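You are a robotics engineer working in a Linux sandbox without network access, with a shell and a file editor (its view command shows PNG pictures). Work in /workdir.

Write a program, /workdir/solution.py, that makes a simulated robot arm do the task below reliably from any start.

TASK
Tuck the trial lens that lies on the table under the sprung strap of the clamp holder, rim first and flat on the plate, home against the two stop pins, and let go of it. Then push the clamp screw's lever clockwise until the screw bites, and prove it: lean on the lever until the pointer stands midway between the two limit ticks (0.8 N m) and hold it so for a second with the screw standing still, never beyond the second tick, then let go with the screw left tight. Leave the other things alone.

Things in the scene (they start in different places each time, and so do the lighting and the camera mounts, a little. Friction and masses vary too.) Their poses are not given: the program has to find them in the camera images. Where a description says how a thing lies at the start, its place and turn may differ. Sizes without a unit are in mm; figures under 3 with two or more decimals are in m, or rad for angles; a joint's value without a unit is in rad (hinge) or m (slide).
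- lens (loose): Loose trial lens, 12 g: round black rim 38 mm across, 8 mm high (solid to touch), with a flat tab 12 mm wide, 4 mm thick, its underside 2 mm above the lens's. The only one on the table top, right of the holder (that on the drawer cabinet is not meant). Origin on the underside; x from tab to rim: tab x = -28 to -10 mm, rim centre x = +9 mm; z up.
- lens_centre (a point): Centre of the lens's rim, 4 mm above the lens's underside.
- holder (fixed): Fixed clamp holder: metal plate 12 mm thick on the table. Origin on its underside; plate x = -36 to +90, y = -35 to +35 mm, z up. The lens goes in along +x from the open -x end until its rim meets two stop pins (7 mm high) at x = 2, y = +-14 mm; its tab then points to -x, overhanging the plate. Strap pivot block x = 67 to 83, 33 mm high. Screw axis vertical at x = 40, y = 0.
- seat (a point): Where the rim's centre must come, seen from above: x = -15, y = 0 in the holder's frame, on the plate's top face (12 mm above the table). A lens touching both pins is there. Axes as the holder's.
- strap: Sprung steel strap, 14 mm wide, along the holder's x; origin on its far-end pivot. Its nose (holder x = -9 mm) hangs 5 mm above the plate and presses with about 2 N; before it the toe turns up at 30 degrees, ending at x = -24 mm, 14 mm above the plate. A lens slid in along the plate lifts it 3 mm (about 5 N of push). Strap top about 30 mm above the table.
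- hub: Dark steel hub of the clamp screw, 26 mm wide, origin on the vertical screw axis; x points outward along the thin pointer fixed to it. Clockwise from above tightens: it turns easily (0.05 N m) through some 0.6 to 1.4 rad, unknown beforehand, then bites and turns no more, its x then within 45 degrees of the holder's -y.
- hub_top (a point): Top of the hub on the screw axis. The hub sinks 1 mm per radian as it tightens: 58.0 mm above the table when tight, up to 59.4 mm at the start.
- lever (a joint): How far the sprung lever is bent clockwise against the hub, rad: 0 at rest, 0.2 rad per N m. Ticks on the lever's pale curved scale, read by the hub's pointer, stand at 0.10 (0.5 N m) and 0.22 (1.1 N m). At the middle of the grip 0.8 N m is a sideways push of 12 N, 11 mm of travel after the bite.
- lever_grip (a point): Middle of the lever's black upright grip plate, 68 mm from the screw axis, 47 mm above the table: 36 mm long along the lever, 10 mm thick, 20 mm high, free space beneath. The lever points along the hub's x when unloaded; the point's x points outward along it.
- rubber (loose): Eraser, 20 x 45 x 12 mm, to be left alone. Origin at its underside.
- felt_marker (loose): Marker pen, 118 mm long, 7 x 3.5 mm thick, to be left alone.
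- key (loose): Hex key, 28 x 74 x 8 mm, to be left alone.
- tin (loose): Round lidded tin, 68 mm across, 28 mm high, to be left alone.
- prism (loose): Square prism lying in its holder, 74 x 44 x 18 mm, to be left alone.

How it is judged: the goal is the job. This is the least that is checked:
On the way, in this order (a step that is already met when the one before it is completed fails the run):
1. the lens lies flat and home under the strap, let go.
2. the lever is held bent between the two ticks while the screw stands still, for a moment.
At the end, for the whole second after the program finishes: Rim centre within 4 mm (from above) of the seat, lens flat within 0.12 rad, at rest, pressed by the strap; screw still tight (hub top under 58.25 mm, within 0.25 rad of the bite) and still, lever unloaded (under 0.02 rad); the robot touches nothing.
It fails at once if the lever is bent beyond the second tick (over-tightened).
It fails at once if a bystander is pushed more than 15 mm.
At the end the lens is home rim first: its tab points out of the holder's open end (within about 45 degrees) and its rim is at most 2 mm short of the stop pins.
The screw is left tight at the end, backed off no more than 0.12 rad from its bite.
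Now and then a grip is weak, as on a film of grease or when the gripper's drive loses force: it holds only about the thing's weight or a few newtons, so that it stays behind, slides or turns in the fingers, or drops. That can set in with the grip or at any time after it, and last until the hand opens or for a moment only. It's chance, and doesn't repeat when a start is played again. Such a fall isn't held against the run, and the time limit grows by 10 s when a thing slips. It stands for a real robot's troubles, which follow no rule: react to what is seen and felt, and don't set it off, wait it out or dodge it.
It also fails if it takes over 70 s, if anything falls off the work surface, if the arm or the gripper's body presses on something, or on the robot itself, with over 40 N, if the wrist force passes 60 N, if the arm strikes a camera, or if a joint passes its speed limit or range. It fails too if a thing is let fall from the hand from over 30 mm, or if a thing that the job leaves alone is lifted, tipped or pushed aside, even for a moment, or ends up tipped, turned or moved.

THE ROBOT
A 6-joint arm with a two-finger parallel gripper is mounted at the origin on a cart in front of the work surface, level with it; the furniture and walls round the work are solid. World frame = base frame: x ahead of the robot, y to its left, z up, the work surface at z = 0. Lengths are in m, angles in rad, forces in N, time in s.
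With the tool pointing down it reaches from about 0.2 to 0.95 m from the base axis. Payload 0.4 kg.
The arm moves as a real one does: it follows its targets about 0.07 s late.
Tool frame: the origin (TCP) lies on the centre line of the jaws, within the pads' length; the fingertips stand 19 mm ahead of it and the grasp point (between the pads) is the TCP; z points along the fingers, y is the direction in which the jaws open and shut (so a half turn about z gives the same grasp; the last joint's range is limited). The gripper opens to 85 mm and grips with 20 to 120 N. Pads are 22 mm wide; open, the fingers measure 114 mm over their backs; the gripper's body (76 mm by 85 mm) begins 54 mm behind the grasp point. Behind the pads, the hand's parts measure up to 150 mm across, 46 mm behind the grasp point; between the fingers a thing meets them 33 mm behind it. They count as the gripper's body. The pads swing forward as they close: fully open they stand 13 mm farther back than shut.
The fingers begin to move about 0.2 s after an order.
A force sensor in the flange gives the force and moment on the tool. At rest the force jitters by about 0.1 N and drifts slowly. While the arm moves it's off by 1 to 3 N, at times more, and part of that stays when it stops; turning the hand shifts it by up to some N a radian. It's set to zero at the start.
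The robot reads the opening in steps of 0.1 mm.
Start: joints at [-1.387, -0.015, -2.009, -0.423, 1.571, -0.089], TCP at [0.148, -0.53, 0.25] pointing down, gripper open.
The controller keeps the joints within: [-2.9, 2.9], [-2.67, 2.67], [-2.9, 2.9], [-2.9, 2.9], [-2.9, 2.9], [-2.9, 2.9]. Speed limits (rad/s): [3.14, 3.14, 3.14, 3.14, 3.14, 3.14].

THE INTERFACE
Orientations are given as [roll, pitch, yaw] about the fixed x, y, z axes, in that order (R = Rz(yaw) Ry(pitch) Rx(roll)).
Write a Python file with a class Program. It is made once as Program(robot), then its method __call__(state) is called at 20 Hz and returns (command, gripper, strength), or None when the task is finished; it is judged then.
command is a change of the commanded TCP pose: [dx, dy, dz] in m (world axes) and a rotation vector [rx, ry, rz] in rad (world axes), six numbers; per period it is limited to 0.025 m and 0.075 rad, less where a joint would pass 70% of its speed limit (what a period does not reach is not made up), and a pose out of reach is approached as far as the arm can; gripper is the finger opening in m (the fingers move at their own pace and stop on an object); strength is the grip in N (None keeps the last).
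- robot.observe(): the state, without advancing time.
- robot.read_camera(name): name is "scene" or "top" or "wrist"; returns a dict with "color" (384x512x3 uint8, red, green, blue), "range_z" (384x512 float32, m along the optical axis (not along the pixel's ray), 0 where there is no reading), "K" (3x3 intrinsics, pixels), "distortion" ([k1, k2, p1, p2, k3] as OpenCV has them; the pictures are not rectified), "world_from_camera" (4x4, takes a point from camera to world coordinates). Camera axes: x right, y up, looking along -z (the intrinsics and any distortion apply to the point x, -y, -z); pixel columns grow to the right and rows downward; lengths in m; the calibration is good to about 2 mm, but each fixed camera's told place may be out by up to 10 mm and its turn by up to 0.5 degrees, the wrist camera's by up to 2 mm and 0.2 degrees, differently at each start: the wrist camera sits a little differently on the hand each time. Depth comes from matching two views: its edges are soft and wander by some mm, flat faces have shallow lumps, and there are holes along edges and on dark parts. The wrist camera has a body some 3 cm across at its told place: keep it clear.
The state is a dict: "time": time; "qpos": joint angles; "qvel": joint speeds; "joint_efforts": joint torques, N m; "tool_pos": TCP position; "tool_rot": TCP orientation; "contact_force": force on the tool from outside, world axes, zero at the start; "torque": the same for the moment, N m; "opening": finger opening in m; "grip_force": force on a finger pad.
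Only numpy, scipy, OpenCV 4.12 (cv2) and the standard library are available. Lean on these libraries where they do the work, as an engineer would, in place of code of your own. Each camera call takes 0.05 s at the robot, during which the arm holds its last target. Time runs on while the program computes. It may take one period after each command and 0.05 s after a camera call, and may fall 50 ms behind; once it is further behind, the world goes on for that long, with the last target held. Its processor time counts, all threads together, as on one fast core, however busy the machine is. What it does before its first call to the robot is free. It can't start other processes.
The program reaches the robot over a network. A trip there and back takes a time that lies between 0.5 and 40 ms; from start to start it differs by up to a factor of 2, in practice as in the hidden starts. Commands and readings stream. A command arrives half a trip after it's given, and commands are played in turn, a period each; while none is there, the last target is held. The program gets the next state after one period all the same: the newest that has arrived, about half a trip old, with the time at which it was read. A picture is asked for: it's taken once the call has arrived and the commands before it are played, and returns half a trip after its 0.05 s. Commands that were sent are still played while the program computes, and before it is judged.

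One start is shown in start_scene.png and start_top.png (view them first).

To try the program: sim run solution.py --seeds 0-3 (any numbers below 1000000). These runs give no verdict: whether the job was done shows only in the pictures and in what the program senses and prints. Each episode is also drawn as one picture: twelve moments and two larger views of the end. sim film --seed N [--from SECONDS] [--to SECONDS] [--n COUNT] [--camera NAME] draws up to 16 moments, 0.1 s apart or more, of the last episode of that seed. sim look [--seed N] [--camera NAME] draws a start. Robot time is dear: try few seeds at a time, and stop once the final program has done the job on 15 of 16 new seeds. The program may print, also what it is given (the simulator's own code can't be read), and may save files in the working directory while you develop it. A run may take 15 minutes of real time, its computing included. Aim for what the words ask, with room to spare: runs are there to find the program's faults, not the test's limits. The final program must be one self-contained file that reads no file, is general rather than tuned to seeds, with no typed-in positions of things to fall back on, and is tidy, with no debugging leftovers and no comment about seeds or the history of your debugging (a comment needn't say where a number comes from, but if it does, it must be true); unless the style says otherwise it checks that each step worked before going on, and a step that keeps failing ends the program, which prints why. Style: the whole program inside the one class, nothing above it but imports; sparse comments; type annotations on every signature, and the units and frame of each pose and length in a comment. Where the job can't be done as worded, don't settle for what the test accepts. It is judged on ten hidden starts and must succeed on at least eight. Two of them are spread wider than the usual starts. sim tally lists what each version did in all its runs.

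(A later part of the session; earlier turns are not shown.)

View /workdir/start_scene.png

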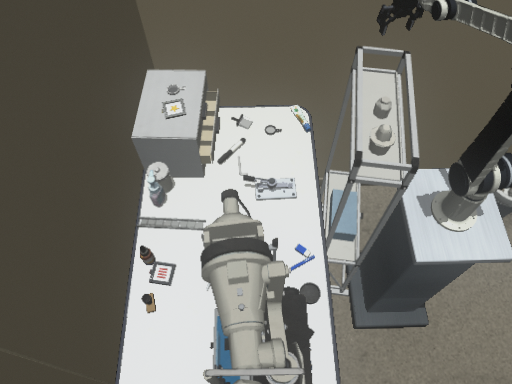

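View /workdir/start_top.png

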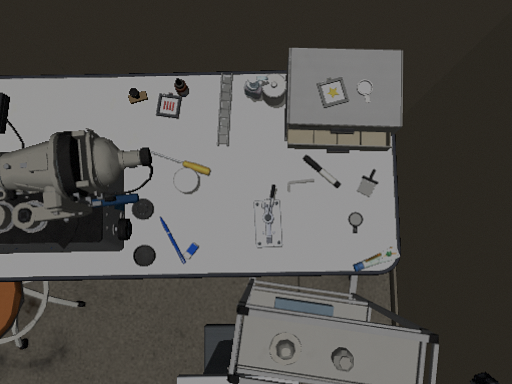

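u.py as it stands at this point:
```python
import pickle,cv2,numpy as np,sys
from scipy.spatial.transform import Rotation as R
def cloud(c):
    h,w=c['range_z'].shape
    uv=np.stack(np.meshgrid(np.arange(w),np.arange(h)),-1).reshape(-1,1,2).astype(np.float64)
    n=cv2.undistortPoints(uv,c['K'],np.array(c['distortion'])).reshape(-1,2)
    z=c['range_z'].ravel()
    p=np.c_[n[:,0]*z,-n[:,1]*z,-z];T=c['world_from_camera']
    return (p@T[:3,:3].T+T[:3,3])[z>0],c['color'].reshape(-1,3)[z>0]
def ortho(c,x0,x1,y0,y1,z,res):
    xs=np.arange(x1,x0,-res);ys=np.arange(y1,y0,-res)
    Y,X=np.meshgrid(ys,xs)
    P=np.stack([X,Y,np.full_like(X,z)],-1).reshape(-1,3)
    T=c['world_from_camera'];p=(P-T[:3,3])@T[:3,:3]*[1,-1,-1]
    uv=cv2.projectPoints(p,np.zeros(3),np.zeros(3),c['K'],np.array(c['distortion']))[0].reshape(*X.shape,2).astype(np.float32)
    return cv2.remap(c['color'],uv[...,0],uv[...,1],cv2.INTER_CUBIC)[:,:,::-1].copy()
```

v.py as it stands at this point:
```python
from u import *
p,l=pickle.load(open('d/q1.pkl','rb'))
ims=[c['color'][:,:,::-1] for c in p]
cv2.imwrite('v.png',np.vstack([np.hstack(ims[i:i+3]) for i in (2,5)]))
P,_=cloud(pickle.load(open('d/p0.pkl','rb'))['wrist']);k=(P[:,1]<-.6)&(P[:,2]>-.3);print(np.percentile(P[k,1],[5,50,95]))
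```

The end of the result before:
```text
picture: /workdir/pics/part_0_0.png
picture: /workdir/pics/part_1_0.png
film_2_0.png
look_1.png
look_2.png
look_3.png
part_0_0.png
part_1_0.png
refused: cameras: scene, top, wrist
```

```bash
cd /workdir; cat > probe.py <<'E'
import numpy as np, pickle, os, time
from scipy.spatial.transform import Rotation as R
class Program:
    def __init__(s, robot):
        s.r=robot; s.g=s.run(); s.open=.085; s.pics=[]; s.log=[]
    def __call__(s, st):
        s.st=st; s.log.append(st)
        c=next(s.g,None)
        if c is None:
            s.save(); return None
        return c,s.open,None
    def save(s): pickle.dump((s.pics,s.log),open('d/q1.pkl','wb'))
    def go(s,p,yaw,tilt=0,v=.3):
        p=np.array(p);Rg=R.from_euler('xyz',[np.pi,tilt,yaw]);dr=(Rg*s.R.inv()).as_rotvec();dp=p-s.p
        n=int(max(np.linalg.norm(dp)/v,np.linalg.norm(dr)/.9,.3)*1.5*20)
        t=np.linspace(0,1,n+1);t=t*t*(3-2*t)
        for k in np.diff(t): yield np.r_[dp,dr]*k
        s.p=p;s.R=Rg
    def look(s,names=('wrist',)):
        for _ in range(10): yield np.zeros(6)
        for n in names:
            c=s.r.read_camera(n);c['st']=s.r.observe();c['n']=n;s.pics.append(c)
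        print(s.st['time'],s.st['tool_pos']-s.p,s.st['tool_rot'],s.st['contact_force'],s.st['torque'],s.st['qpos'],s.st['opening'])
        s.save()
    def touch(s):
        for _ in range(10): yield np.zeros(6)
        f0=s.st['contact_force'];m0=s.st['torque'];n=0
        while s.st['contact_force'][2]-f0[2]<10 and n<100:
            n+=1;s.p=s.p-[0,0,.0002];yield np.array([0,0,-.0002,0,0,0])
            if s.st['contact_force'][2]-f0[2]>1.5: print('  ',s.p[2],s.st['tool_pos'],s.st['contact_force']-f0,s.st['torque']-m0,s.st['opening'])
        for _ in range(6): yield np.zeros(6)
        print('touch',s.p[2],s.st['tool_pos'],s.st['tool_rot'],s.st['contact_force']-f0,s.st['torque']-m0,s.st['opening'])
    def run(s):
        np.set_printoptions(precision=4,suppress=True,linewidth=200)
        s.p=s.st['tool_pos'];s.R=R.from_euler('xyz',s.st['tool_rot'])
        yield from s.go([.155,-.51,.36],-1.3)
        yield from s.go([.49,-.12,.36],0)
        yield from s.go([.49,-.10,.16],0)
        yield from s.look(('wrist','top','scene'))
        yield from s.go([.51,-.035,.13],0,.1)
        yield from s.look()
        yield from s.go([.51,-.16,.13],0,.1)
        yield from s.look()
        s.open=.03
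        yield from s.go([.50,-.035,.11],-.2,.52)
        yield from s.look(('wrist','top','scene'))
        yield from s.go([.51,-.15,.07],-.4,.52)
        yield from s.look()
        s.open=.012
        yield from s.go([.55,-.25,.06],0,.52)
        yield from s.go([.55,-.25,.028],0,.52)
        yield from s.look(('wrist','top','scene'))
        yield from s.touch()
        yield from s.go([.55,-.25,.028],0,.52)
        s.open=.03
        yield from s.touch()
        yield from s.go([.55,-.25,.028],0,.52)
        s.open=.0
        yield from s.touch()
        yield from s.go([.55,-.25,.1],0,.52)
        yield from s.look()
E
sim run probe.py --seeds 0
cat > v.py <<'E'
from u import *
p,l=pickle.load(open('d/q1.pkl','rb'))
ims=[c['color'][:,:,::-1] for c in p]
cv2.imwrite('v.png',np.vstack([np.hstack(ims[i:i+3]) for i in (0,3,6,9)]))
E
python3 v.py
```

View /workdir/v.png

```text
seed 0: ran (24.77 s, 0.05 s of it while the program computed)
  peaks (forces smoothed over 0.04 s; joint_speed as a share of its limit): {'wrist_N': 13.52, 'joint_speed': 0.33}
  printed:
    4.5833 [ 0.0002 -0.001   0.0009] [ 3.1399 -0.0045 -0.    ] [-8.1438 -4.1389 -0.1251] [-0.1404  0.2755  0.0663] [-0.3011 -0.0046 -2.2472 -0.6766  1.5705 -0.3011] 0.085
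    5.775 [-0.0002 -0.0004  0.0007] [ 3.14    0.0959 -0.0002] [-8.6047 -4.1949  0.5659] [-0.1426  0.2392  0.0734] [-0.1589  0.0974 -2.1841 -0.6162  1.5541 -0.158 ] 0.085
    6.9583 [-0.0003 -0.0009  0.0006] [3.1413 0.0965 0.0005] [-8.9419 -3.7049  0.2999] [-0.1181  0.2481  0.072 ] [-0.3842  0.1501 -2.1261 -0.6161  1.5343 -0.383 ] 0.085
    8.2917 [-0.0001 -0.0007  0.0007] [ 3.1377  0.5158 -0.2003] [-6.8812 -2.7767  3.4979] [-0.1078 -0.0545  0.1187] [-0.1729  0.2531 -1.9303 -0.097   1.5804  0.0238] 0.03
    9.6333 [-0.0002 -0.0009  0.0006] [ 3.1398  0.5164 -0.4001] [-6.0559 -2.0213  3.3135] [-0.1283 -0.0722  0.1075] [-0.3826  0.3797 -1.8745 -0.1671  1.5776  0.0152] 0.03
    11.3167 [ 0.     -0.001   0.0005] [ 3.1402  0.5159 -0.    ] [-8.2592 -4.0805  2.9535] [-0.096  -0.0324  0.1276] [-0.4409  0.5783 -1.7101 -0.2442  1.3573 -0.3896] 0.012
       0.02000000000000005 [ 0.5499 -0.251   0.0211] [-0.6663  0.6272  1.7641] [ 0.0614  0.1301 -0.0043] 0.012
       0.01980000000000005 [ 0.5499 -0.251   0.0211] [-1.0052  0.509   2.8337] [ 0.1365  0.3084 -0.0203] 0.012
       0.01960000000000005 [ 0.5499 -0.251   0.021 ] [-1.7959  1.1604  3.9352] [ 0.1653  0.5012 -0.0411] 0.012
       0.019400000000000053 [ 0.5499 -0.251   0.021 ] [-2.4673  1.1746  5.0558] [ 0.2276  0.7178 -0.0685] 0.012
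       0.019200000000000054 [ 0.55   -0.251   0.0209] [-3.4857  1.4038  6.4643] [ 0.2886  0.9623 -0.1052] 0.012
       0.019000000000000055 [ 0.55   -0.251   0.0209] [-4.0497  2.0003  7.7962] [ 0.3554  1.2002 -0.1336] 0.012
       0.018800000000000056 [ 0.55   -0.251   0.0209] [-4.5734  2.2824  8.6778] [ 0.398   1.3612 -0.164 ] 0.012
       0.018600000000000057 [ 0.55   -0.251   0.0208] [-4.7576  2.6375  9.5152] [ 0.4445  1.5213 -0.1945] 0.012
       0.01840000000000006 [ 0.55   -0.251   0.0208] [-5.0659  2.511  10.2794] [ 0.4922  1.6439 -0.2133] 0.012
    touch 0.01840000000000006 [ 0.5501 -0.2509  0.0208] [3.1335 0.5184 0.0022] [-5.5082  2.689  10.8318] [ 0.5191  1.783  -0.2277] 0.012
       0.019200000000000054 [ 0.55   -0.2509  0.0205] [-1.5261  0.4264  2.0606] [ 0.0987  0.3149 -0.013 ] 0.03
       0.019000000000000055 [ 0.55   -0.251   0.0204] [-2.0347  0.5061  3.1081] [ 0.1453  0.4693 -0.0218] 0.03
       0.018800000000000056 [ 0.55   -0.251   0.0204] [-2.7029  0.8834  4.0209] [ 0.2031  0.6593 -0.053 ] 0.03
       0.018600000000000057 [ 0.55   -0.251   0.0203] [-3.0406  1.4687  5.7101] [ 0.3005  0.8887 -0.0634] 0.03
       0.01840000000000006 [ 0.55   -0.251   0.0203] [-3.5365  1.7382  6.9696] [ 0.3927  1.1197 -0.0987] 0.03
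       0.01820000000000006 [ 0.5501 -0.251   0.0202] [-4.1159  2.1073  7.9713] [ 0.4393  1.3038 -0.1253] 0.03
       0.01800000000000006 [ 0.5501 -0.251   0.0202] [-4.7073  2.0769  8.9497] [ 0.5009  1.4764 -0.1324] 0.03
       0.017800000000000062 [ 0.5501 -0.251   0.0202] [-5.2828  2.5938  9.7619] [ 0.5502  1.6446 -0.1651] 0.03
       0.017600000000000064 [ 0.5501 -0.251   0.0201] [-5.6773  2.5406 10.8854] [ 0.6123  1.8215 -0.1934] 0.03
    touch 0.017600000000000064 [ 0.5501 -0.251   0.0201] [3.1397 0.5157 0.0006] [-6.5684  3.0522 12.3135] [ 0.6961  2.0447 -0.236 ] 0.03
       0.01960000000000005 [ 0.55   -0.2509  0.0208] [-0.5376  0.6561  1.7124] [ 0.0563  0.1923 -0.035 ] 0.0
       0.019400000000000053 [ 0.55   -0.2509  0.0208] [-0.9801  0.8316  2.9936] [ 0.0828  0.4046 -0.0531] 0.0
       0.019200000000000054 [ 0.55   -0.251   0.0207] [-1.5591  1.5193  4.242 ] [ 0.1562  0.6112 -0.0914] -0.0
       0.019000000000000055 [ 0.55   -0.251   0.0207] [-2.2569  1.7906  5.5013] [ 0.2332  0.8577 -0.1264] -0.0
       0.018800000000000056 [ 0.55   -0.251   0.0206] [-3.0368  2.001   7.145 ] [ 0.2917  1.1073 -0.1412] -0.0
       0.018600000000000057 [ 0.55   -0.251   0.0206] [-3.8583  2.2083  8.2278] [ 0.3346  1.2832 -0.1816] -0.0
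       0.01840000000000006 [ 0.55   -0.251   0.0206] [-4.2516  2.5758  9.0196] [ 0.3756  1.4597 -0.2044] -0.0
       0.01820000000000006 [ 0.55   -0.251   0.0206] [-4.5919  2.8999  9.8884] [ 0.4488  1.6121 -0.2341] -0.0
       0.01800000000000006 [ 0.5501 -0.251   0.0205] [-4.9036  3.1998 11.1689] [ 0.5041  1.7628 -0.2754] -0.0
    touch 0.01800000000000006 [ 0.5501 -0.251   0.0205] [3.138  0.5162 0.0004] [-5.7174  3.9542 12.1074] [ 0.5648  1.9684 -0.3084] -0.0
    23.3167 [-0.0006 -0.0007 -0.0003] [3.141  0.5176 0.0001] [-8.1287 -3.7684  3.0484] [-0.0718 -0.0288  0.1378] [-0.441   0.472  -1.6705 -0.0964  1.3574 -0.3893] 0.0
seed 0 drawn, picture: /workdir/pics/film_3_0.png
1 run
```

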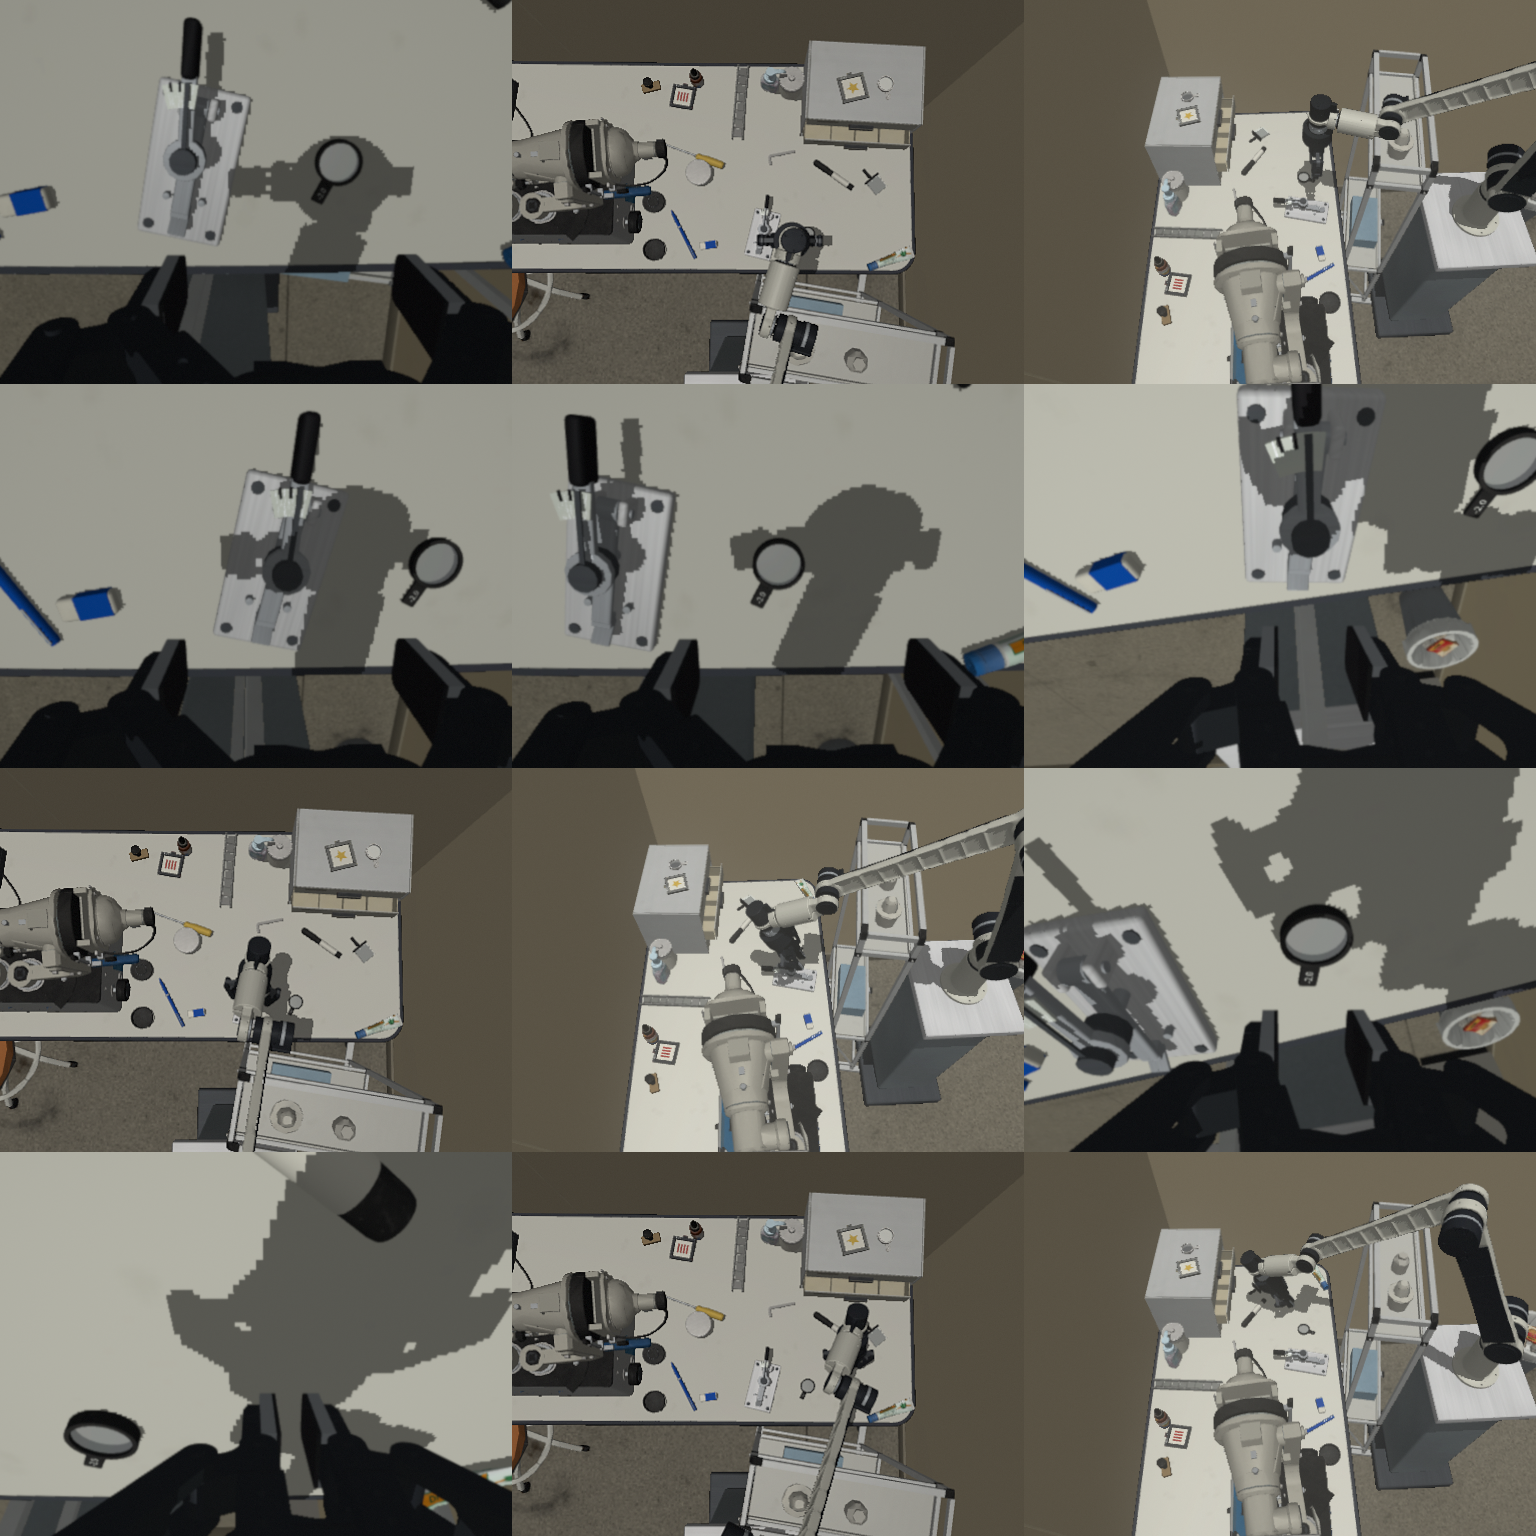

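```bash
cd /workdir; cat > k.py <<'E'
from u import *
from scipy.optimize import least_squares
np.set_printoptions(precision=4,suppress=True,linewidth=200)
p,l=pickle.load(open('d/q1.pkl','rb'))
Q=np.array([s['qpos'] for s in l]);P=np.array([s['tool_pos'] for s in l]);Z=R.from_euler('xyz',[s['tool_rot'] for s in l]).as_matrix()[:,:,2]
def fk(x,Q,Z):
    d,a2,a3,a4,L,o,r0=x
    a=Q[:,1];b=a-Q[:,2];c=b+Q[:,3]
    r=r0+a2*np.sin(a)+a3*np.sin(b)+a4*np.sin(c);z=d+a2*np.cos(a)+a3*np.cos(b)+a4*np.cos(c)
    return np.c_[r*np.cos(Q[:,0])-o*np.sin(Q[:,0]),r*np.sin(Q[:,0])+o*np.cos(Q[:,0]),z]+L*Z
r=least_squares(lambda x:(fk(x,Q,Z)-P).ravel(),[.2,.4,.4,.16,.2,.05,0]);print(r.x,np.abs(r.fun).max())
d,a2,a3,a4,L,o,r0=r.x
out=[]
for i in (1,6,10):
    q=p[i]['st']['qpos'];C=np.vstack([cloud(p[i])[0],cloud(p[i+1])[0]]);col=np.vstack([cloud(p[i])[1],cloud(p[i+1])[1]])
    C=C@R.from_euler('z',q[0]).as_matrix();k=(abs(C[:,1]-.02)<.13)&(C[:,2]>-.02)&(C[:,0]>.1)&(C[:,0]<.8)&(C[:,2]<.58)
    a=np.full((600,700,3),255,np.uint8);b=np.full((300,700,3),255,np.uint8)
    a[(600-(C[k,2]+.02)*1000).astype(int).clip(0,599),((C[k,0]-.1)*1000).astype(int)]=0
    k&=C[:,2]>.15;b[(150-C[k,1]*1000).astype(int).clip(0,299),((C[k,0]-.1)*1000).astype(int)]=cv2.applyColorMap(np.uint8(C[k,2]*500),2)[:,0]
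    an=np.cumsum([q[1],-q[2],q[3]]);J=np.c_[r0+np.cumsum([a2,a3,a4]*np.sin(an)),d+np.cumsum([a2,a3,a4]*np.cos(an))]
    for j in J: cv2.circle(a,(int((j[0]-.1)*1000),int(580-j[1]*1000)),40,(0,0,255))
    cv2.line(b,(0,150),(700,150),(0,0,0));cv2.line(b,(0,100),(700,100),(0,0,0))
    out.append(np.vstack([a,b]))
cv2.imwrite('v.png',np.hstack(out))
E
python3 k.py; for s in $(seq 4 23); do sim look --seed $s --camera top >/dev/null; done; python3 -c "
import cv2,numpy as np
I=[cv2.resize(cv2.imread(f'pics/look_{s}.png')[100:300,170:420],None,fx=1.5,fy=1.5) for s in range(4,24)]
cv2.imwrite('w.png',np.vstack([np.hstack(I[i:i+5]) for i in range(0,20,5)]))"; sim tally
```

View /workdir/v.png

View /workdir/w.png

```text
[0.2116 0.408  0.4254 0.1661 0.1947 0.049  0.    ] 2.283068178954295e-11
version 1, probe.py: 1 runs, on seeds 0; peak wrist force 0 N, highest fall 0 mm, largest shift of a thing to be left alone 0 mm
version 2, probe.py: 1 runs, on seeds 0; peak wrist force 4 N, highest fall 0 mm, largest shift of a thing to be left alone 0 mm
version 3, probe.py: 1 runs, on seeds 0; peak wrist force 14 N, highest fall 0 mm, largest shift of a thing to be left alone 0 mm
The program as it stands hasn't run.
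[ WARN:0@0.011] global loadsave.cpp:275 findDecoder imread_('pics/look_4.png'): can't open/read file: check file path/integrity
Traceback (most recent call last):
  File "<string>", line 3, in <module>
    I=[cv2.resize(cv2.imread(f'pics/look_{s}.png')[100:300,170:420],None,fx=1.5,fy=1.5) for s in range(4,24)]
                  ~~~~~~~~~~~~~~~~~~~~~~~~~~~~~~~~^^^^^^^^^^^^^^^^^
TypeError: 'NoneType' object is not subscriptable
```

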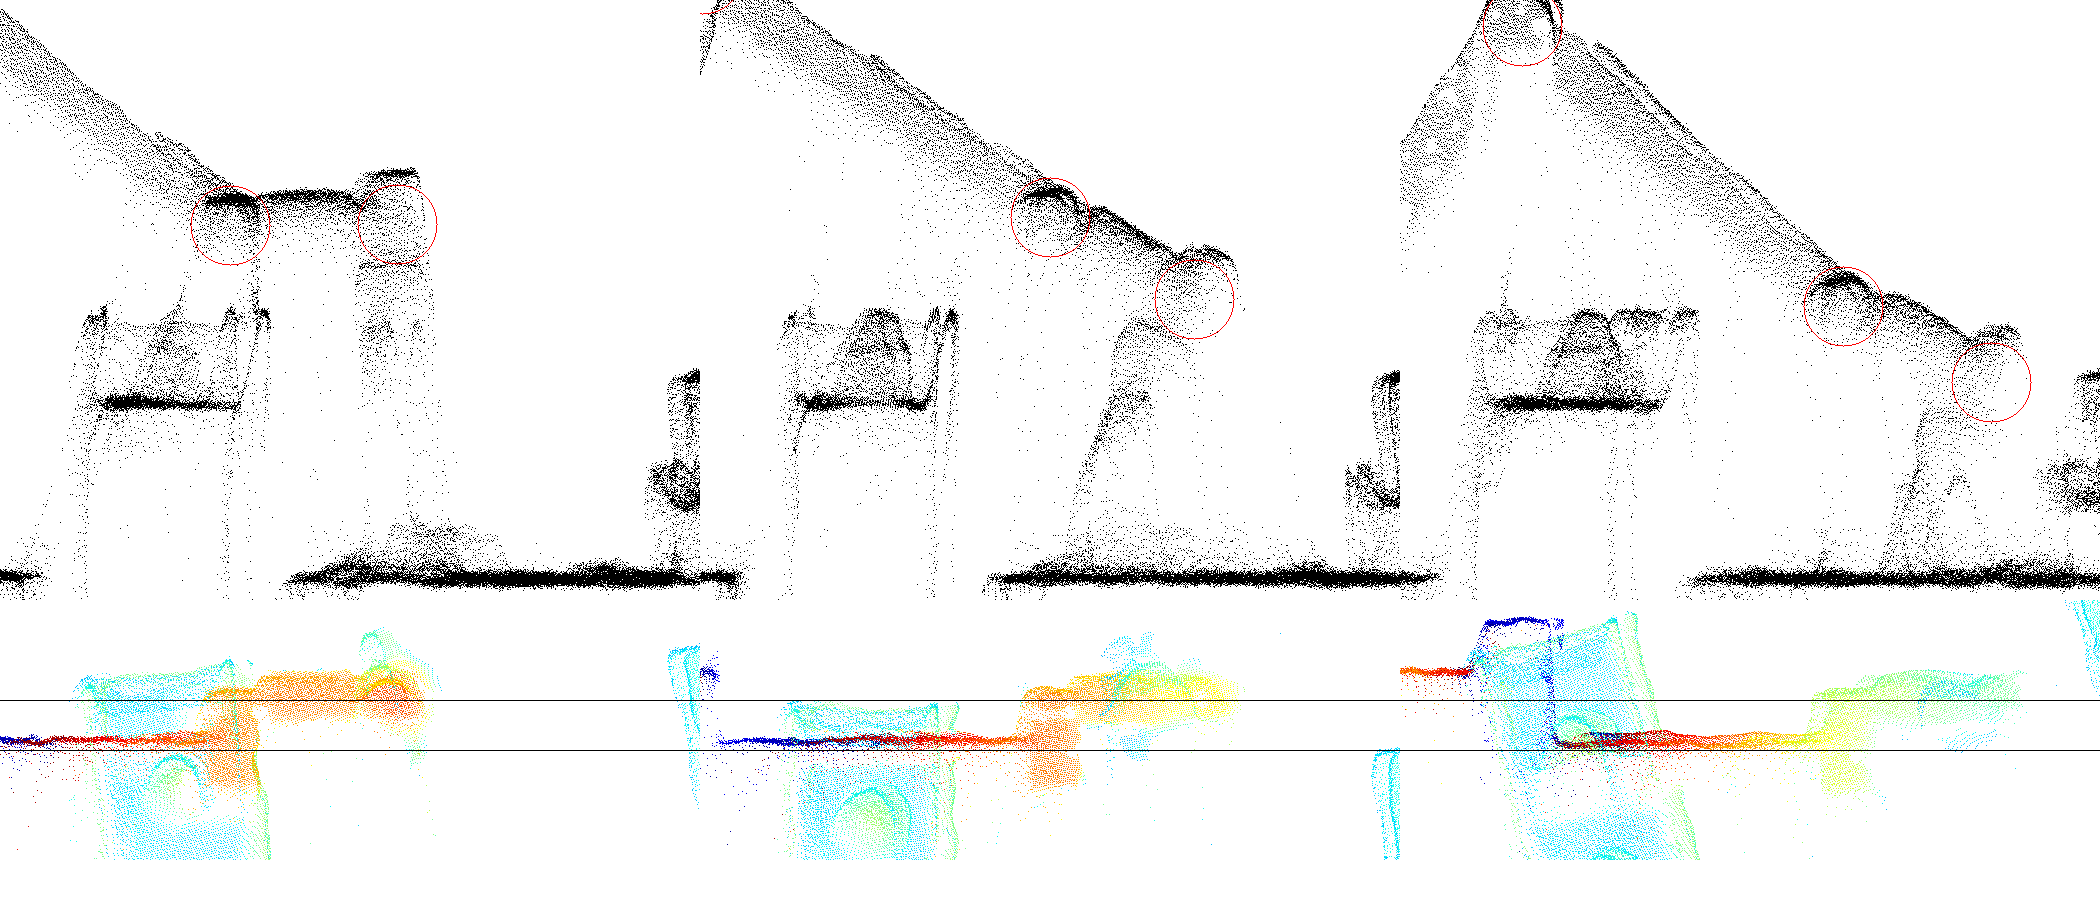

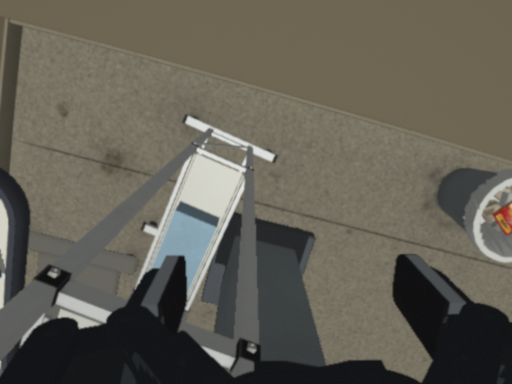

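```bash
cd /workdir; ls -t pics | head -30; sim look --seed 4 --camera top
```

```text
look_24.png
look_23.png
look_22.png
look_21.png
look_20.png
look_19.png
look_18.png
look_17.png
look_16.png
look_15.png
look_14.png
look_13.png
look_12.png
look_11.png
look_10.png
look_9.png
look_8.png
look_7.png
look_6.png
look_5.png
film_3_0.png
part_1_0.png
part_0_0.png
film_2_0.png
look_3.png
look_2.png
look_1.png
picture: /workdir/pics/look_25.png
```

```bash
cd /workdir; python3 -c "
import cv2,numpy as np
I=[cv2.resize(cv2.imread(f'pics/look_{s}.png')[100:300,170:420],None,fx=1.5,fy=1.5) for s in range(5,25)]
cv2.imwrite('w.png',np.vstack([np.hstack(I[i:i+5]) for i in range(0,20,5)]))"
cat > v.py <<'E'
from u import *
p,l=pickle.load(open('d/q1.pkl','rb'))
o=[]
for i in (0,3,4,5):
    o.append(np.vstack([ortho(p[i],.44,.66,-.1,.03,z,.0003) for z in (.012,.055)]))
cv2.imwrite('v.png',np.hstack(o))
E
python3 v.py
```

View /workdir/w.png

View /workdir/v.png

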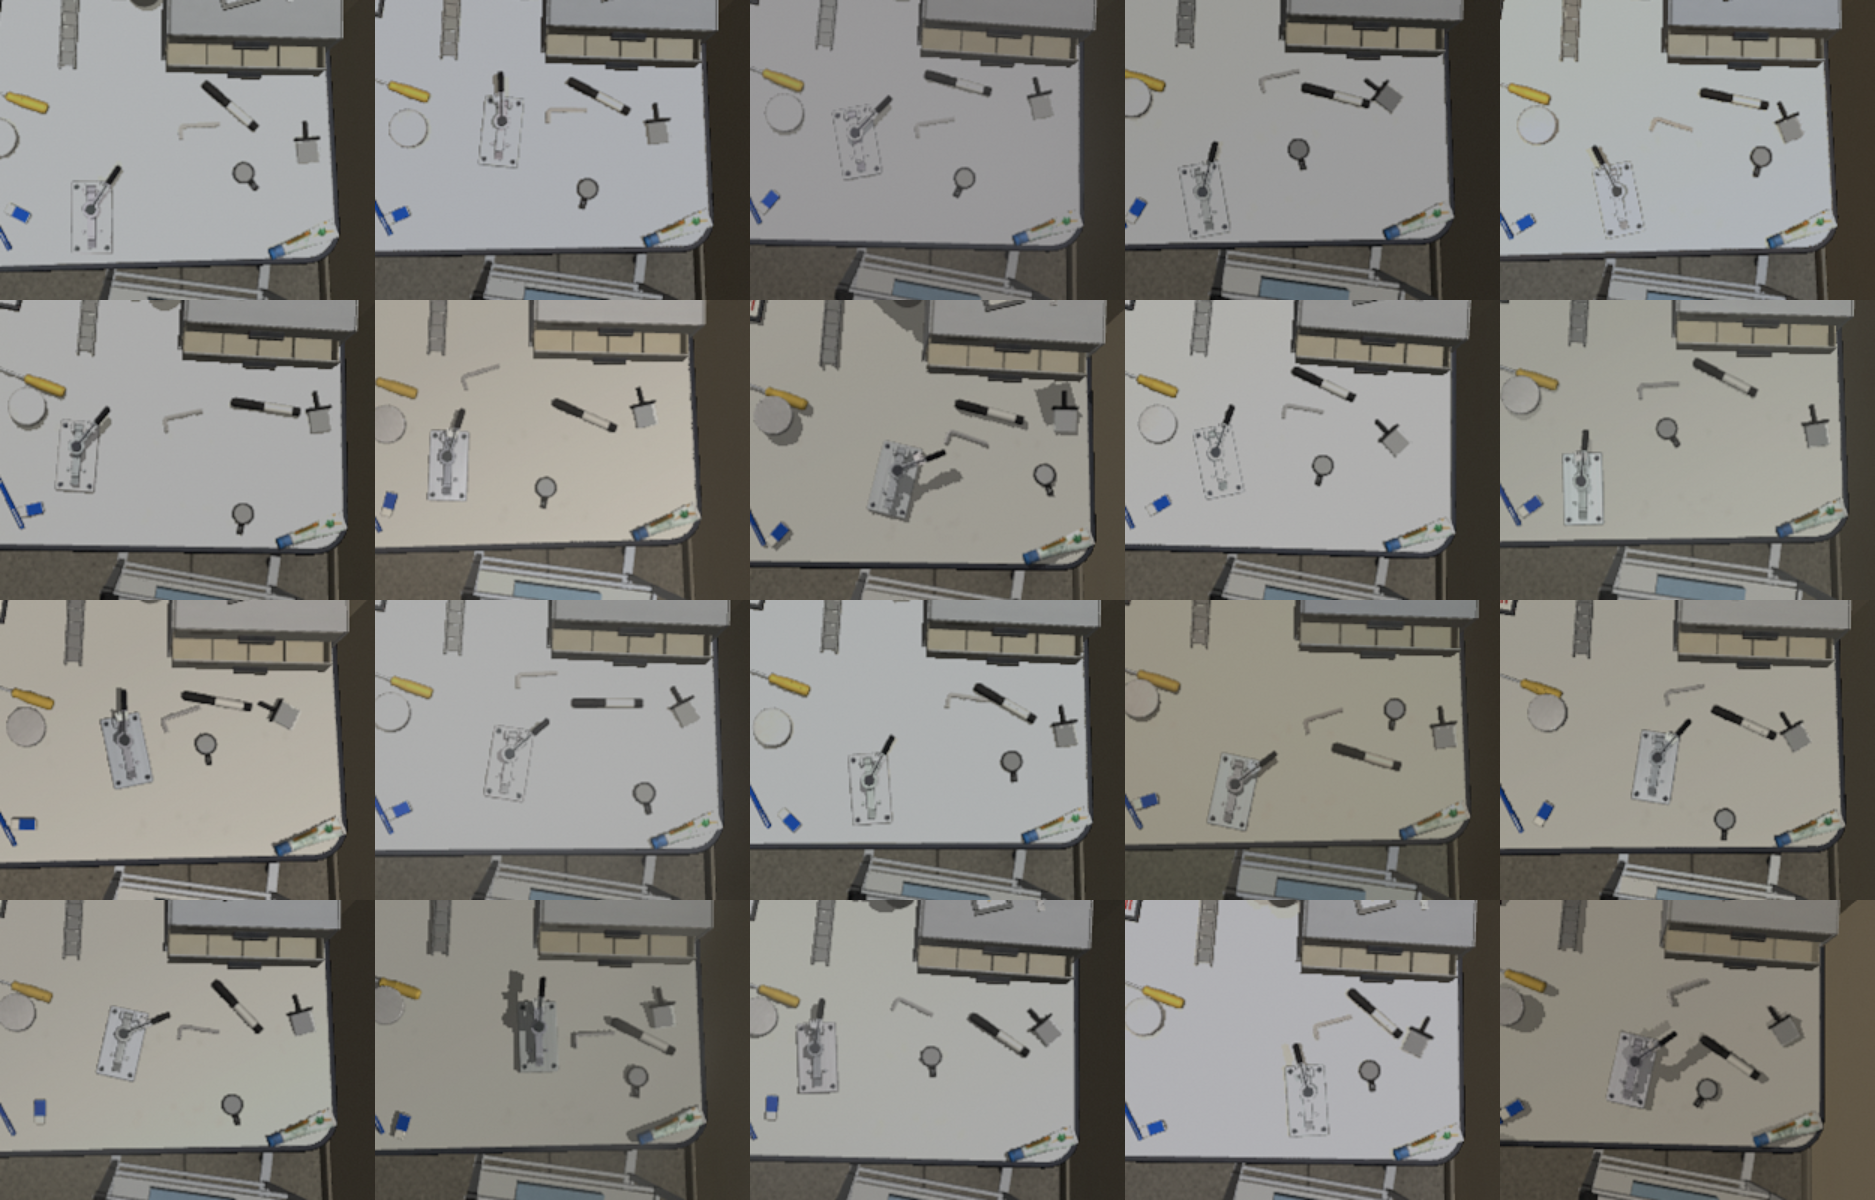

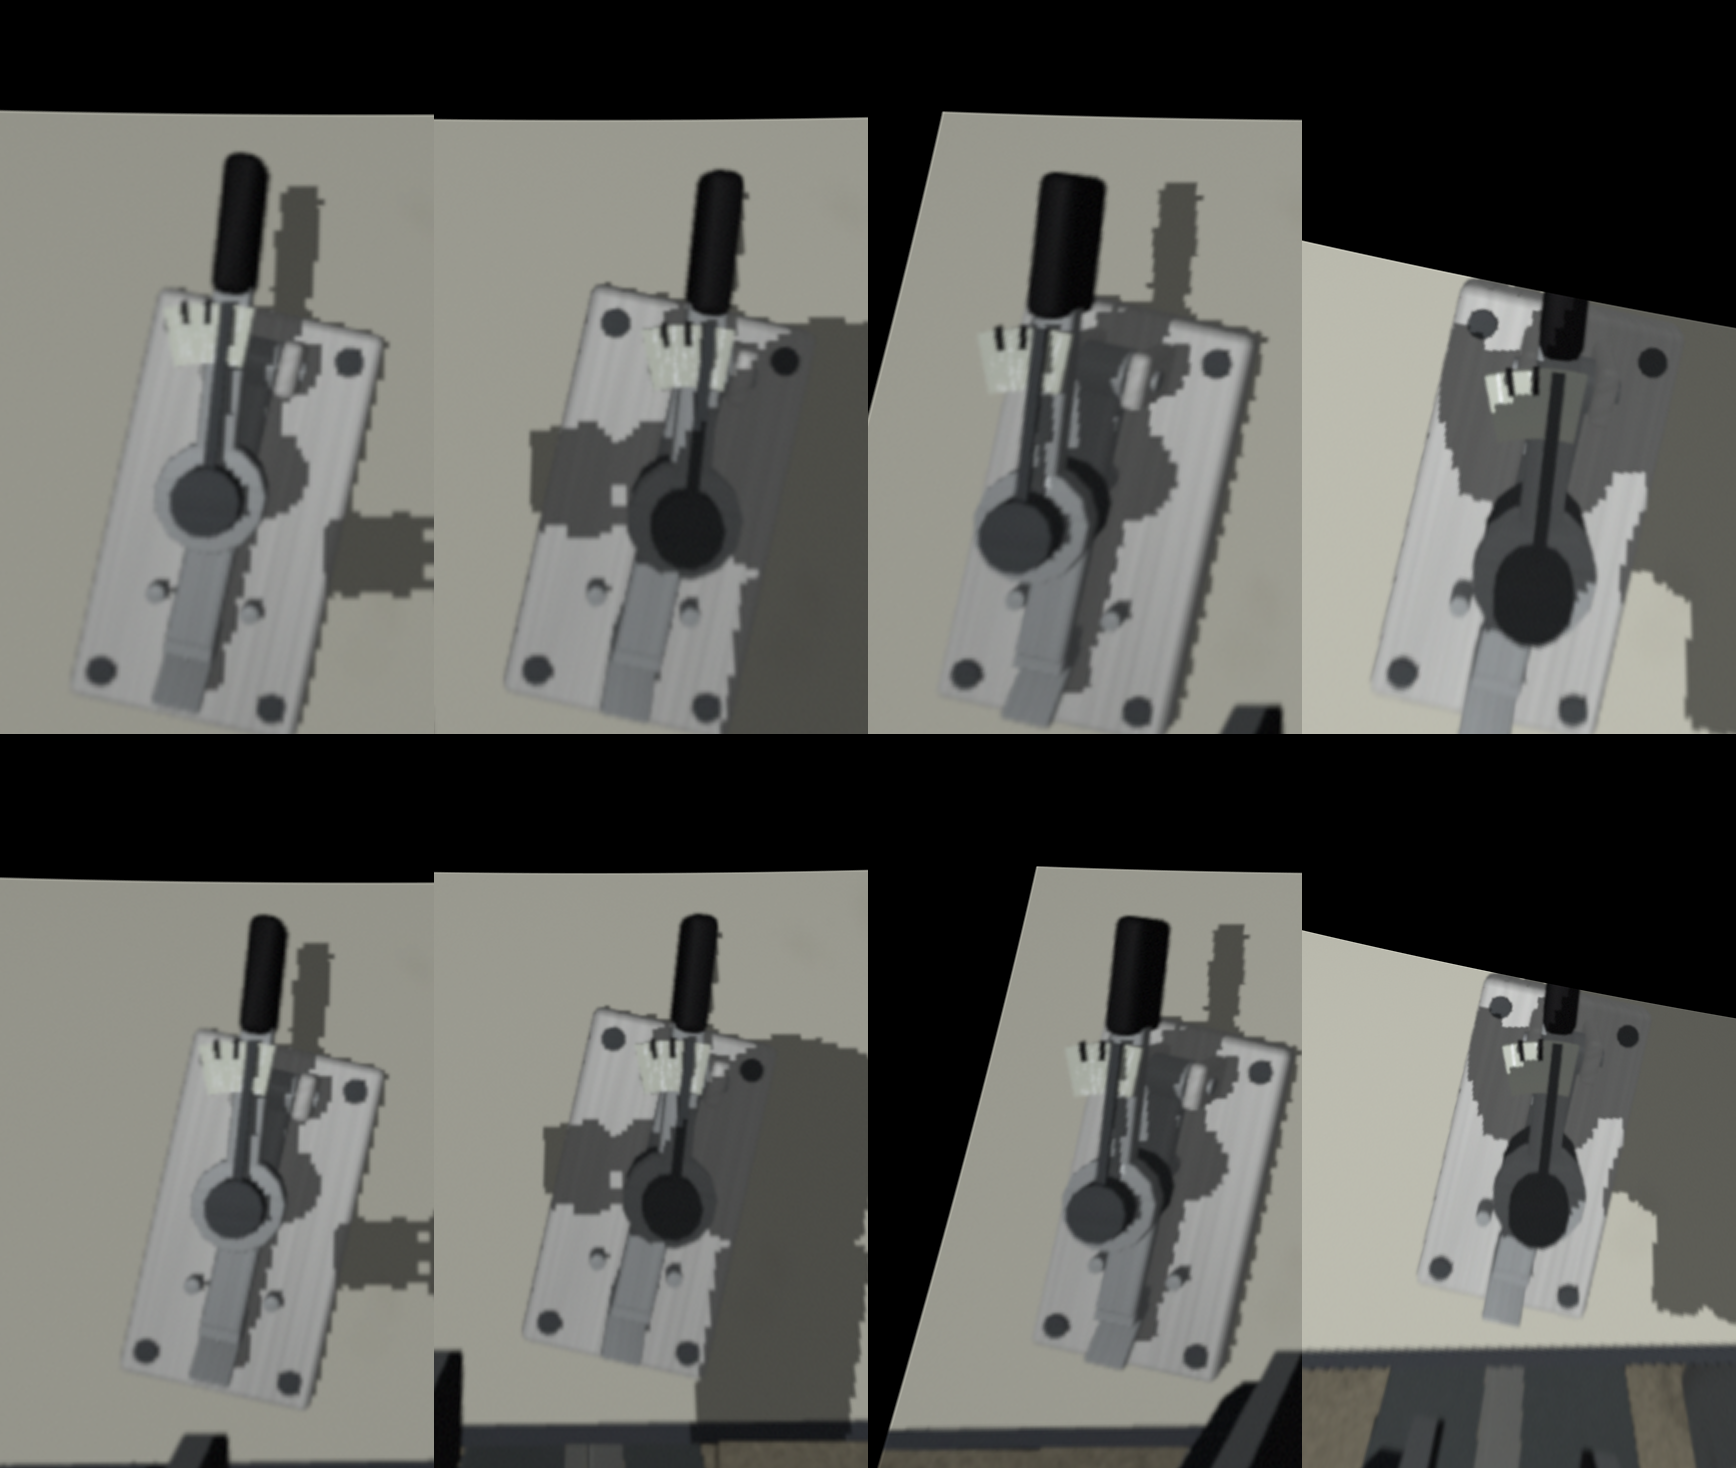

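```bash
cd /workdir; cat > probe.py <<'E'
import numpy as np, pickle, os
class Program:
    def __init__(s, robot): s.r=robot
    def __call__(s, st):
        c=s.r.read_camera('top');c['st']=st
        k=len([f for f in os.listdir('d') if f[0]=='t'])
        pickle.dump(c,open(f'd/t{k}_{int(c["color"].sum())}.pkl','wb'));print(k,int(c["color"].sum()))
E
sim run probe.py --seeds 4-23 | grep -v peaks | grep -v printed | paste - - ; ls d
cat > v.py <<'E'
from u import *
np.set_printoptions(precision=2,suppress=True,linewidth=200)
p,l=pickle.load(open('d/q1.pkl','rb'))
o=[]
for i in (0,4,8,9):
    o.append(np.vstack([ortho(p[i],.48,.56,-.185,-.125,z,.00015) for z in (.0,.008)]))
cv2.imwrite('v.png',np.hstack(o))
for s in l[140:300:3]: print(round(s['time'],2),s['tool_pos']*1000,s['contact_force'],s['torque'])
E
python3 v.py
```

View /workdir/v.png

```text
seed 4: ran (1.39 s)	    0 60088092
seed 5: ran (1.39 s)	    2 57390443
seed 6: ran (1.37 s)	    3 53043461
seed 7: ran (1.38 s)	    1 51889050
seed 8: ran (1.38 s)	    4 60654151
seed 9: ran (1.37 s)	    5 57866260
seed 10: ran (1.38 s)	    6 63035408
seed 11: ran (1.39 s)	    7 56742875
seed 12: ran (1.37 s)	    8 58177596
seed 13: ran (1.38 s)	    9 59858062
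seed 14: ran (1.38 s)	    10 61678556
seed 15: ran (1.37 s)	    11 60247603
seed 16: ran (1.39 s)	    12 59054636
seed 17: ran (1.39 s)	    13 52001037
seed 18: ran (1.37 s)	    14 56344790
seed 19: ran (1.38 s)	    15 55667973
seed 20: ran (1.38 s)	    16 54377857
seed 21: ran (1.39 s)	    17 55455077
seed 22: ran (1.39 s)	    18 60672100
seed 23: ran (1.37 s)	    19 52934773
20 run	
p0.pkl
q1.pkl
t0_60088092.pkl
t10_61678556.pkl
t11_60247603.pkl
t12_59054636.pkl
t13_52001037.pkl
t14_56344790.pkl
t15_55667973.pkl
t16_54377857.pkl
t17_55455077.pkl
t18_60672100.pkl
t19_52934773.pkl
t1_51889050.pkl
t2_57390443.pkl
t3_53043461.pkl
t4_60654151.pkl
t5_57866260.pkl
t6_63035408.pkl
t7_56742875.pkl
t8_58177596.pkl
t9_59858062.pkl
7.39 [ 507.16 -127.58  125.39] [-8.77 -3.76  3.69] [-0.16  0.15  0.1 ]
7.54 [504.87 -90.03 119.6 ] [-7.48 -2.6   1.49] [-0.13  0.06  0.1 ]
7.69 [502.35 -54.57 114.12] [-8.39 -2.64  3.31] [-0.11 -0.02  0.11]
7.84 [500.62 -35.43 110.88] [-6.64 -2.09  3.48] [-0.07 -0.06  0.09]
7.99 [500.19 -34.36 110.71] [-7.16 -3.44  3.4 ] [-0.12 -0.06  0.12]
8.14 [500.01 -34.96 110.71] [-6.95 -2.85  3.66] [-0.09 -0.06  0.12]
8.29 [499.93 -35.71 110.72] [-6.88 -2.78  3.5 ] [-0.11 -0.05  0.12]
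8.68 [500.24 -38.3  109.58] [-7.24 -1.66  3.11] [-0.02 -0.03  0.07]
8.83 [502.86 -66.7   99.72] [-7.19 -1.09  2.46] [-0.07 -0.04  0.08]
8.98 [ 506.17 -109.06   85.04] [-7.02 -2.28  4.81] [-0.11 -0.06  0.11]
9.13 [ 507.71 -145.75   73.22] [-6.09 -3.38  3.86] [-0.22 -0.07  0.16]
9.28 [ 508.89 -152.94   70.5 ] [-6.19 -1.49  3.91] [-0.11 -0.07  0.11]
9.43 [ 509.45 -151.96   70.6 ] [-6.28 -1.65  3.64] [-0.13 -0.08  0.11]
9.58 [ 509.77 -151.1    70.61] [-6.24 -1.98  3.34] [-0.14 -0.06  0.11]
9.82 [ 510.26 -150.81   70.68] [-6.31 -1.93  3.22] [-0.13 -0.04  0.1 ]
9.97 [ 517.9  -162.48   69.63] [-9.15 -0.85  2.08] [-0.11 -0.03  0.13]
10.12 [ 530.57 -193.16   66.62] [-5.52 -2.3   1.5 ] [-0.1  -0.09  0.1 ]
10.27 [ 542.92 -226.01   63.13] [-8.98 -3.77  2.49] [-0.11 -0.06  0.14]
10.42 [ 549.99 -247.17   61.13] [-7.79 -3.52  3.78] [-0.11 -0.05  0.14]
10.57 [ 551.72 -250.16   57.01] [-8.06 -4.26  4.23] [-0.08 -0.01  0.12]
10.72 [ 552.05 -250.59   42.76] [-7.9  -4.55  5.56] [-0.08 -0.02  0.13]
10.87 [ 550.23 -250.33   29.74] [-8.7  -4.18  3.23] [-0.08 -0.03  0.12]
11.02 [ 550.16 -250.86   28.55] [-7.71 -3.86  3.32] [-0.08 -0.03  0.13]
11.17 [ 550.13 -251.01   28.59] [-8.19 -3.83  3.25] [-0.1  -0.03  0.13]
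11.32 [ 550.01 -250.98   28.5 ] [-8.26 -4.08  2.95] [-0.1  -0.03  0.13]
11.72 [ 549.86 -250.93   28.39] [-8.14 -3.8   3.03] [-0.09 -0.03  0.13]
11.87 [ 549.84 -250.93   28.38] [-8.16 -3.97  3.18] [-0.08 -0.03  0.13]
12.02 [ 549.84 -250.92   28.38] [-7.87 -3.77  2.89] [-0.09 -0.03  0.13]
12.17 [ 549.83 -250.92   28.37] [-8.01 -3.84  2.97] [-0.09 -0.03  0.14]
12.32 [ 549.74 -250.87   28.29] [-7.96 -3.66  2.92] [-0.09 -0.02  0.11]
12.47 [ 549.95 -250.99   28.3 ] [-8.14 -3.38  3.16] [-0.09 -0.03  0.12]
12.62 [ 550.14 -251.09   27.99] [-7.88 -3.59  3.44] [-0.09 -0.03  0.12]
12.77 [ 549.96 -251.     26.85] [-7.84 -3.59  3.52] [-0.06 -0.03  0.11]
12.92 [ 549.88 -250.96   25.89] [-7.74 -3.98  3.46] [-0.07 -0.03  0.12]
13.07 [ 549.86 -250.95   25.14] [-7.21 -3.8   3.8 ] [-0.07 -0.04  0.11]
13.22 [ 549.85 -250.95   24.49] [-7.66 -4.03  3.92] [-0.09 -0.04  0.11]
13.37 [ 549.86 -250.95   23.88] [-8.02 -4.06  3.8 ] [-0.1  -0.02  0.14]
13.52 [ 549.86 -250.96   23.27] [-8.36 -3.58  4.  ] [-0.07 -0.01  0.12]
13.67 [ 549.85 -250.96   22.67] [-7.99 -4.06  3.7 ] [-0.08 -0.02  0.13]
13.82 [ 549.86 -250.95   22.08] [-7.87 -4.23  3.7 ] [-0.08 -0.02  0.13]
13.97 [ 549.86 -250.95   21.48] [-8.52 -3.91  4.14] [-0.07 -0.02  0.13]
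14.12 [ 549.91 -250.98   21.06] [-8.76 -3.52  5.9 ] [0.02 0.28 0.1 ]
14.27 [ 549.96 -250.99   20.92] [-11.25  -2.63   9.53] [0.18 0.94 0.02]
14.42 [ 550.   -251.     20.83] [-12.52  -1.4   12.58] [ 0.33  1.5  -0.07]
14.57 [ 550.14 -250.85   20.8 ] [-13.82  -2.83  13.64] [0.17 1.79 0.02]
14.72 [ 550.13 -250.87   20.79] [-13.71  -2.44  13.54] [ 0.23  1.8  -0.01]
14.87 [ 550.13 -250.89   20.79] [-13.69  -1.93  13.37] [ 0.3   1.77 -0.03]
15.02 [ 550.02 -250.83   21.01] [-9.65 -4.1   6.83] [-0.02  0.51  0.11]
15.17 [ 548.68 -250.22   23.09] [-8.44 -3.03  3.21] [-0.04 -0.04  0.11]
15.32 [ 548.63 -249.74   26.16] [-7.95 -4.56  3.15] [-0.11 -0.02  0.12]
15.47 [ 549.17 -249.15   27.11] [-8.19 -4.28  2.73] [-0.09 -0.03  0.13]
15.62 [ 550.04 -249.16   28.07] [-7.45 -4.48  3.19] [-0.1  -0.04  0.13]
15.77 [ 550.16 -249.72   28.48] [-7.54 -4.1   2.94] [-0.09 -0.05  0.14]
15.92 [ 549.94 -250.37   28.53] [-7.91 -3.66  2.73] [-0.09 -0.03  0.13]
```

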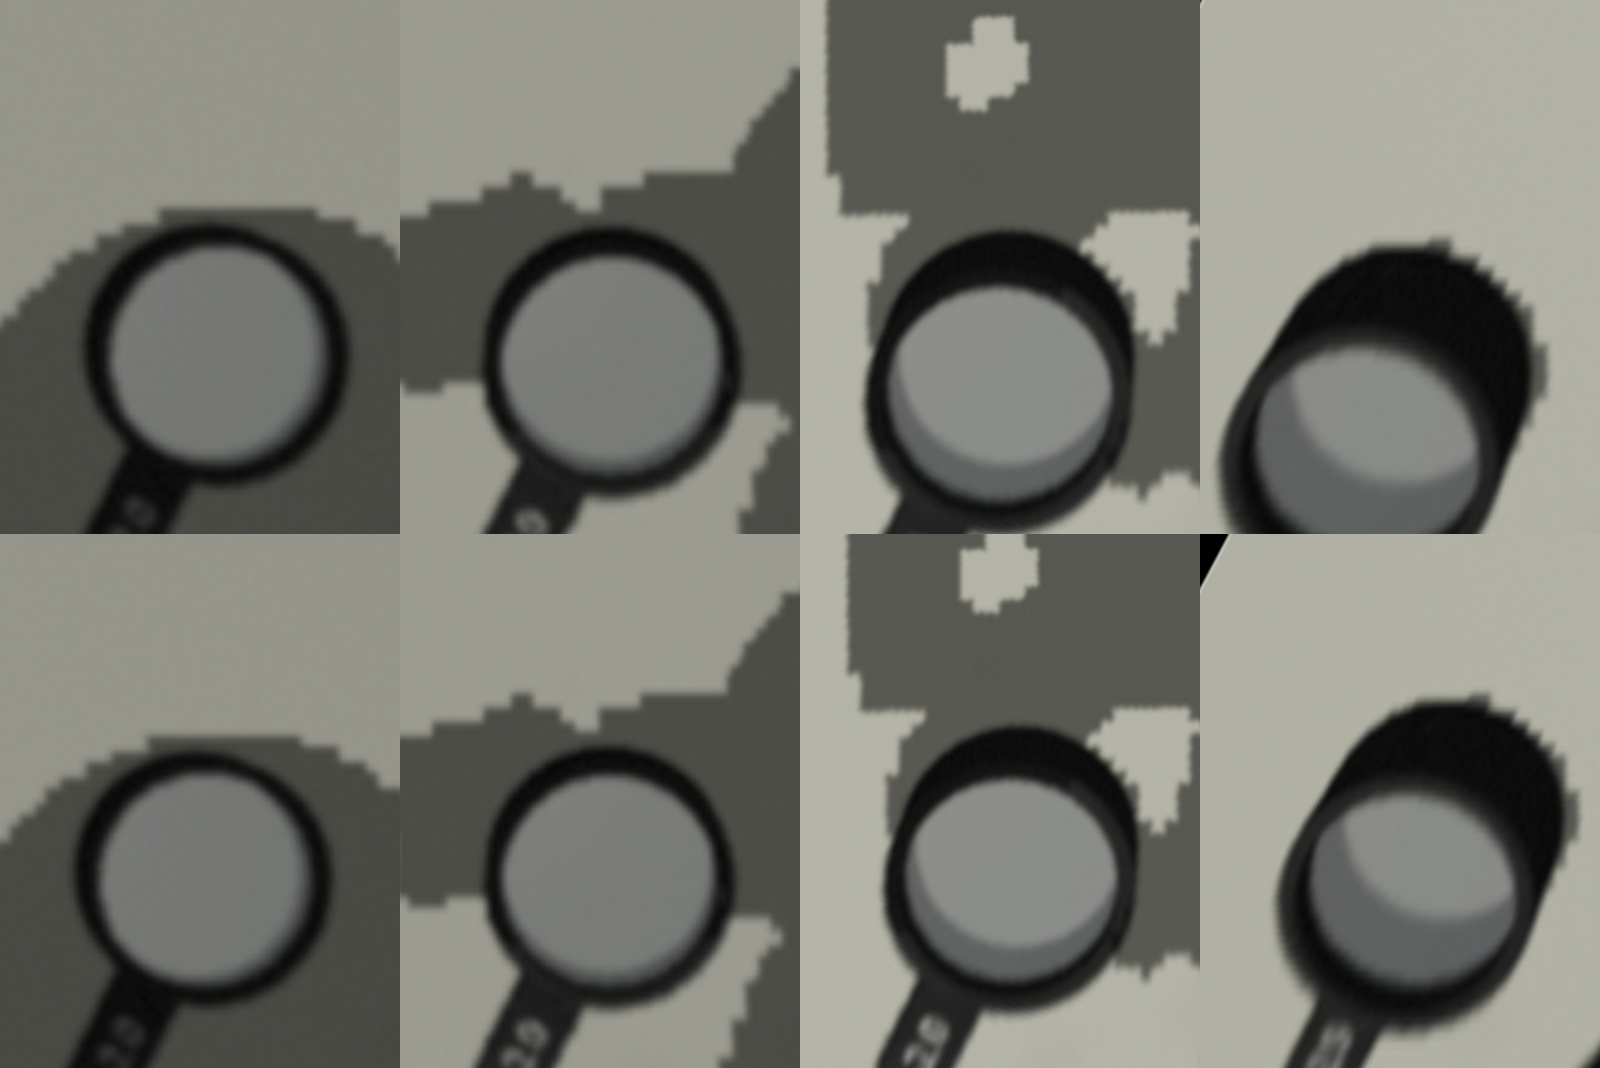

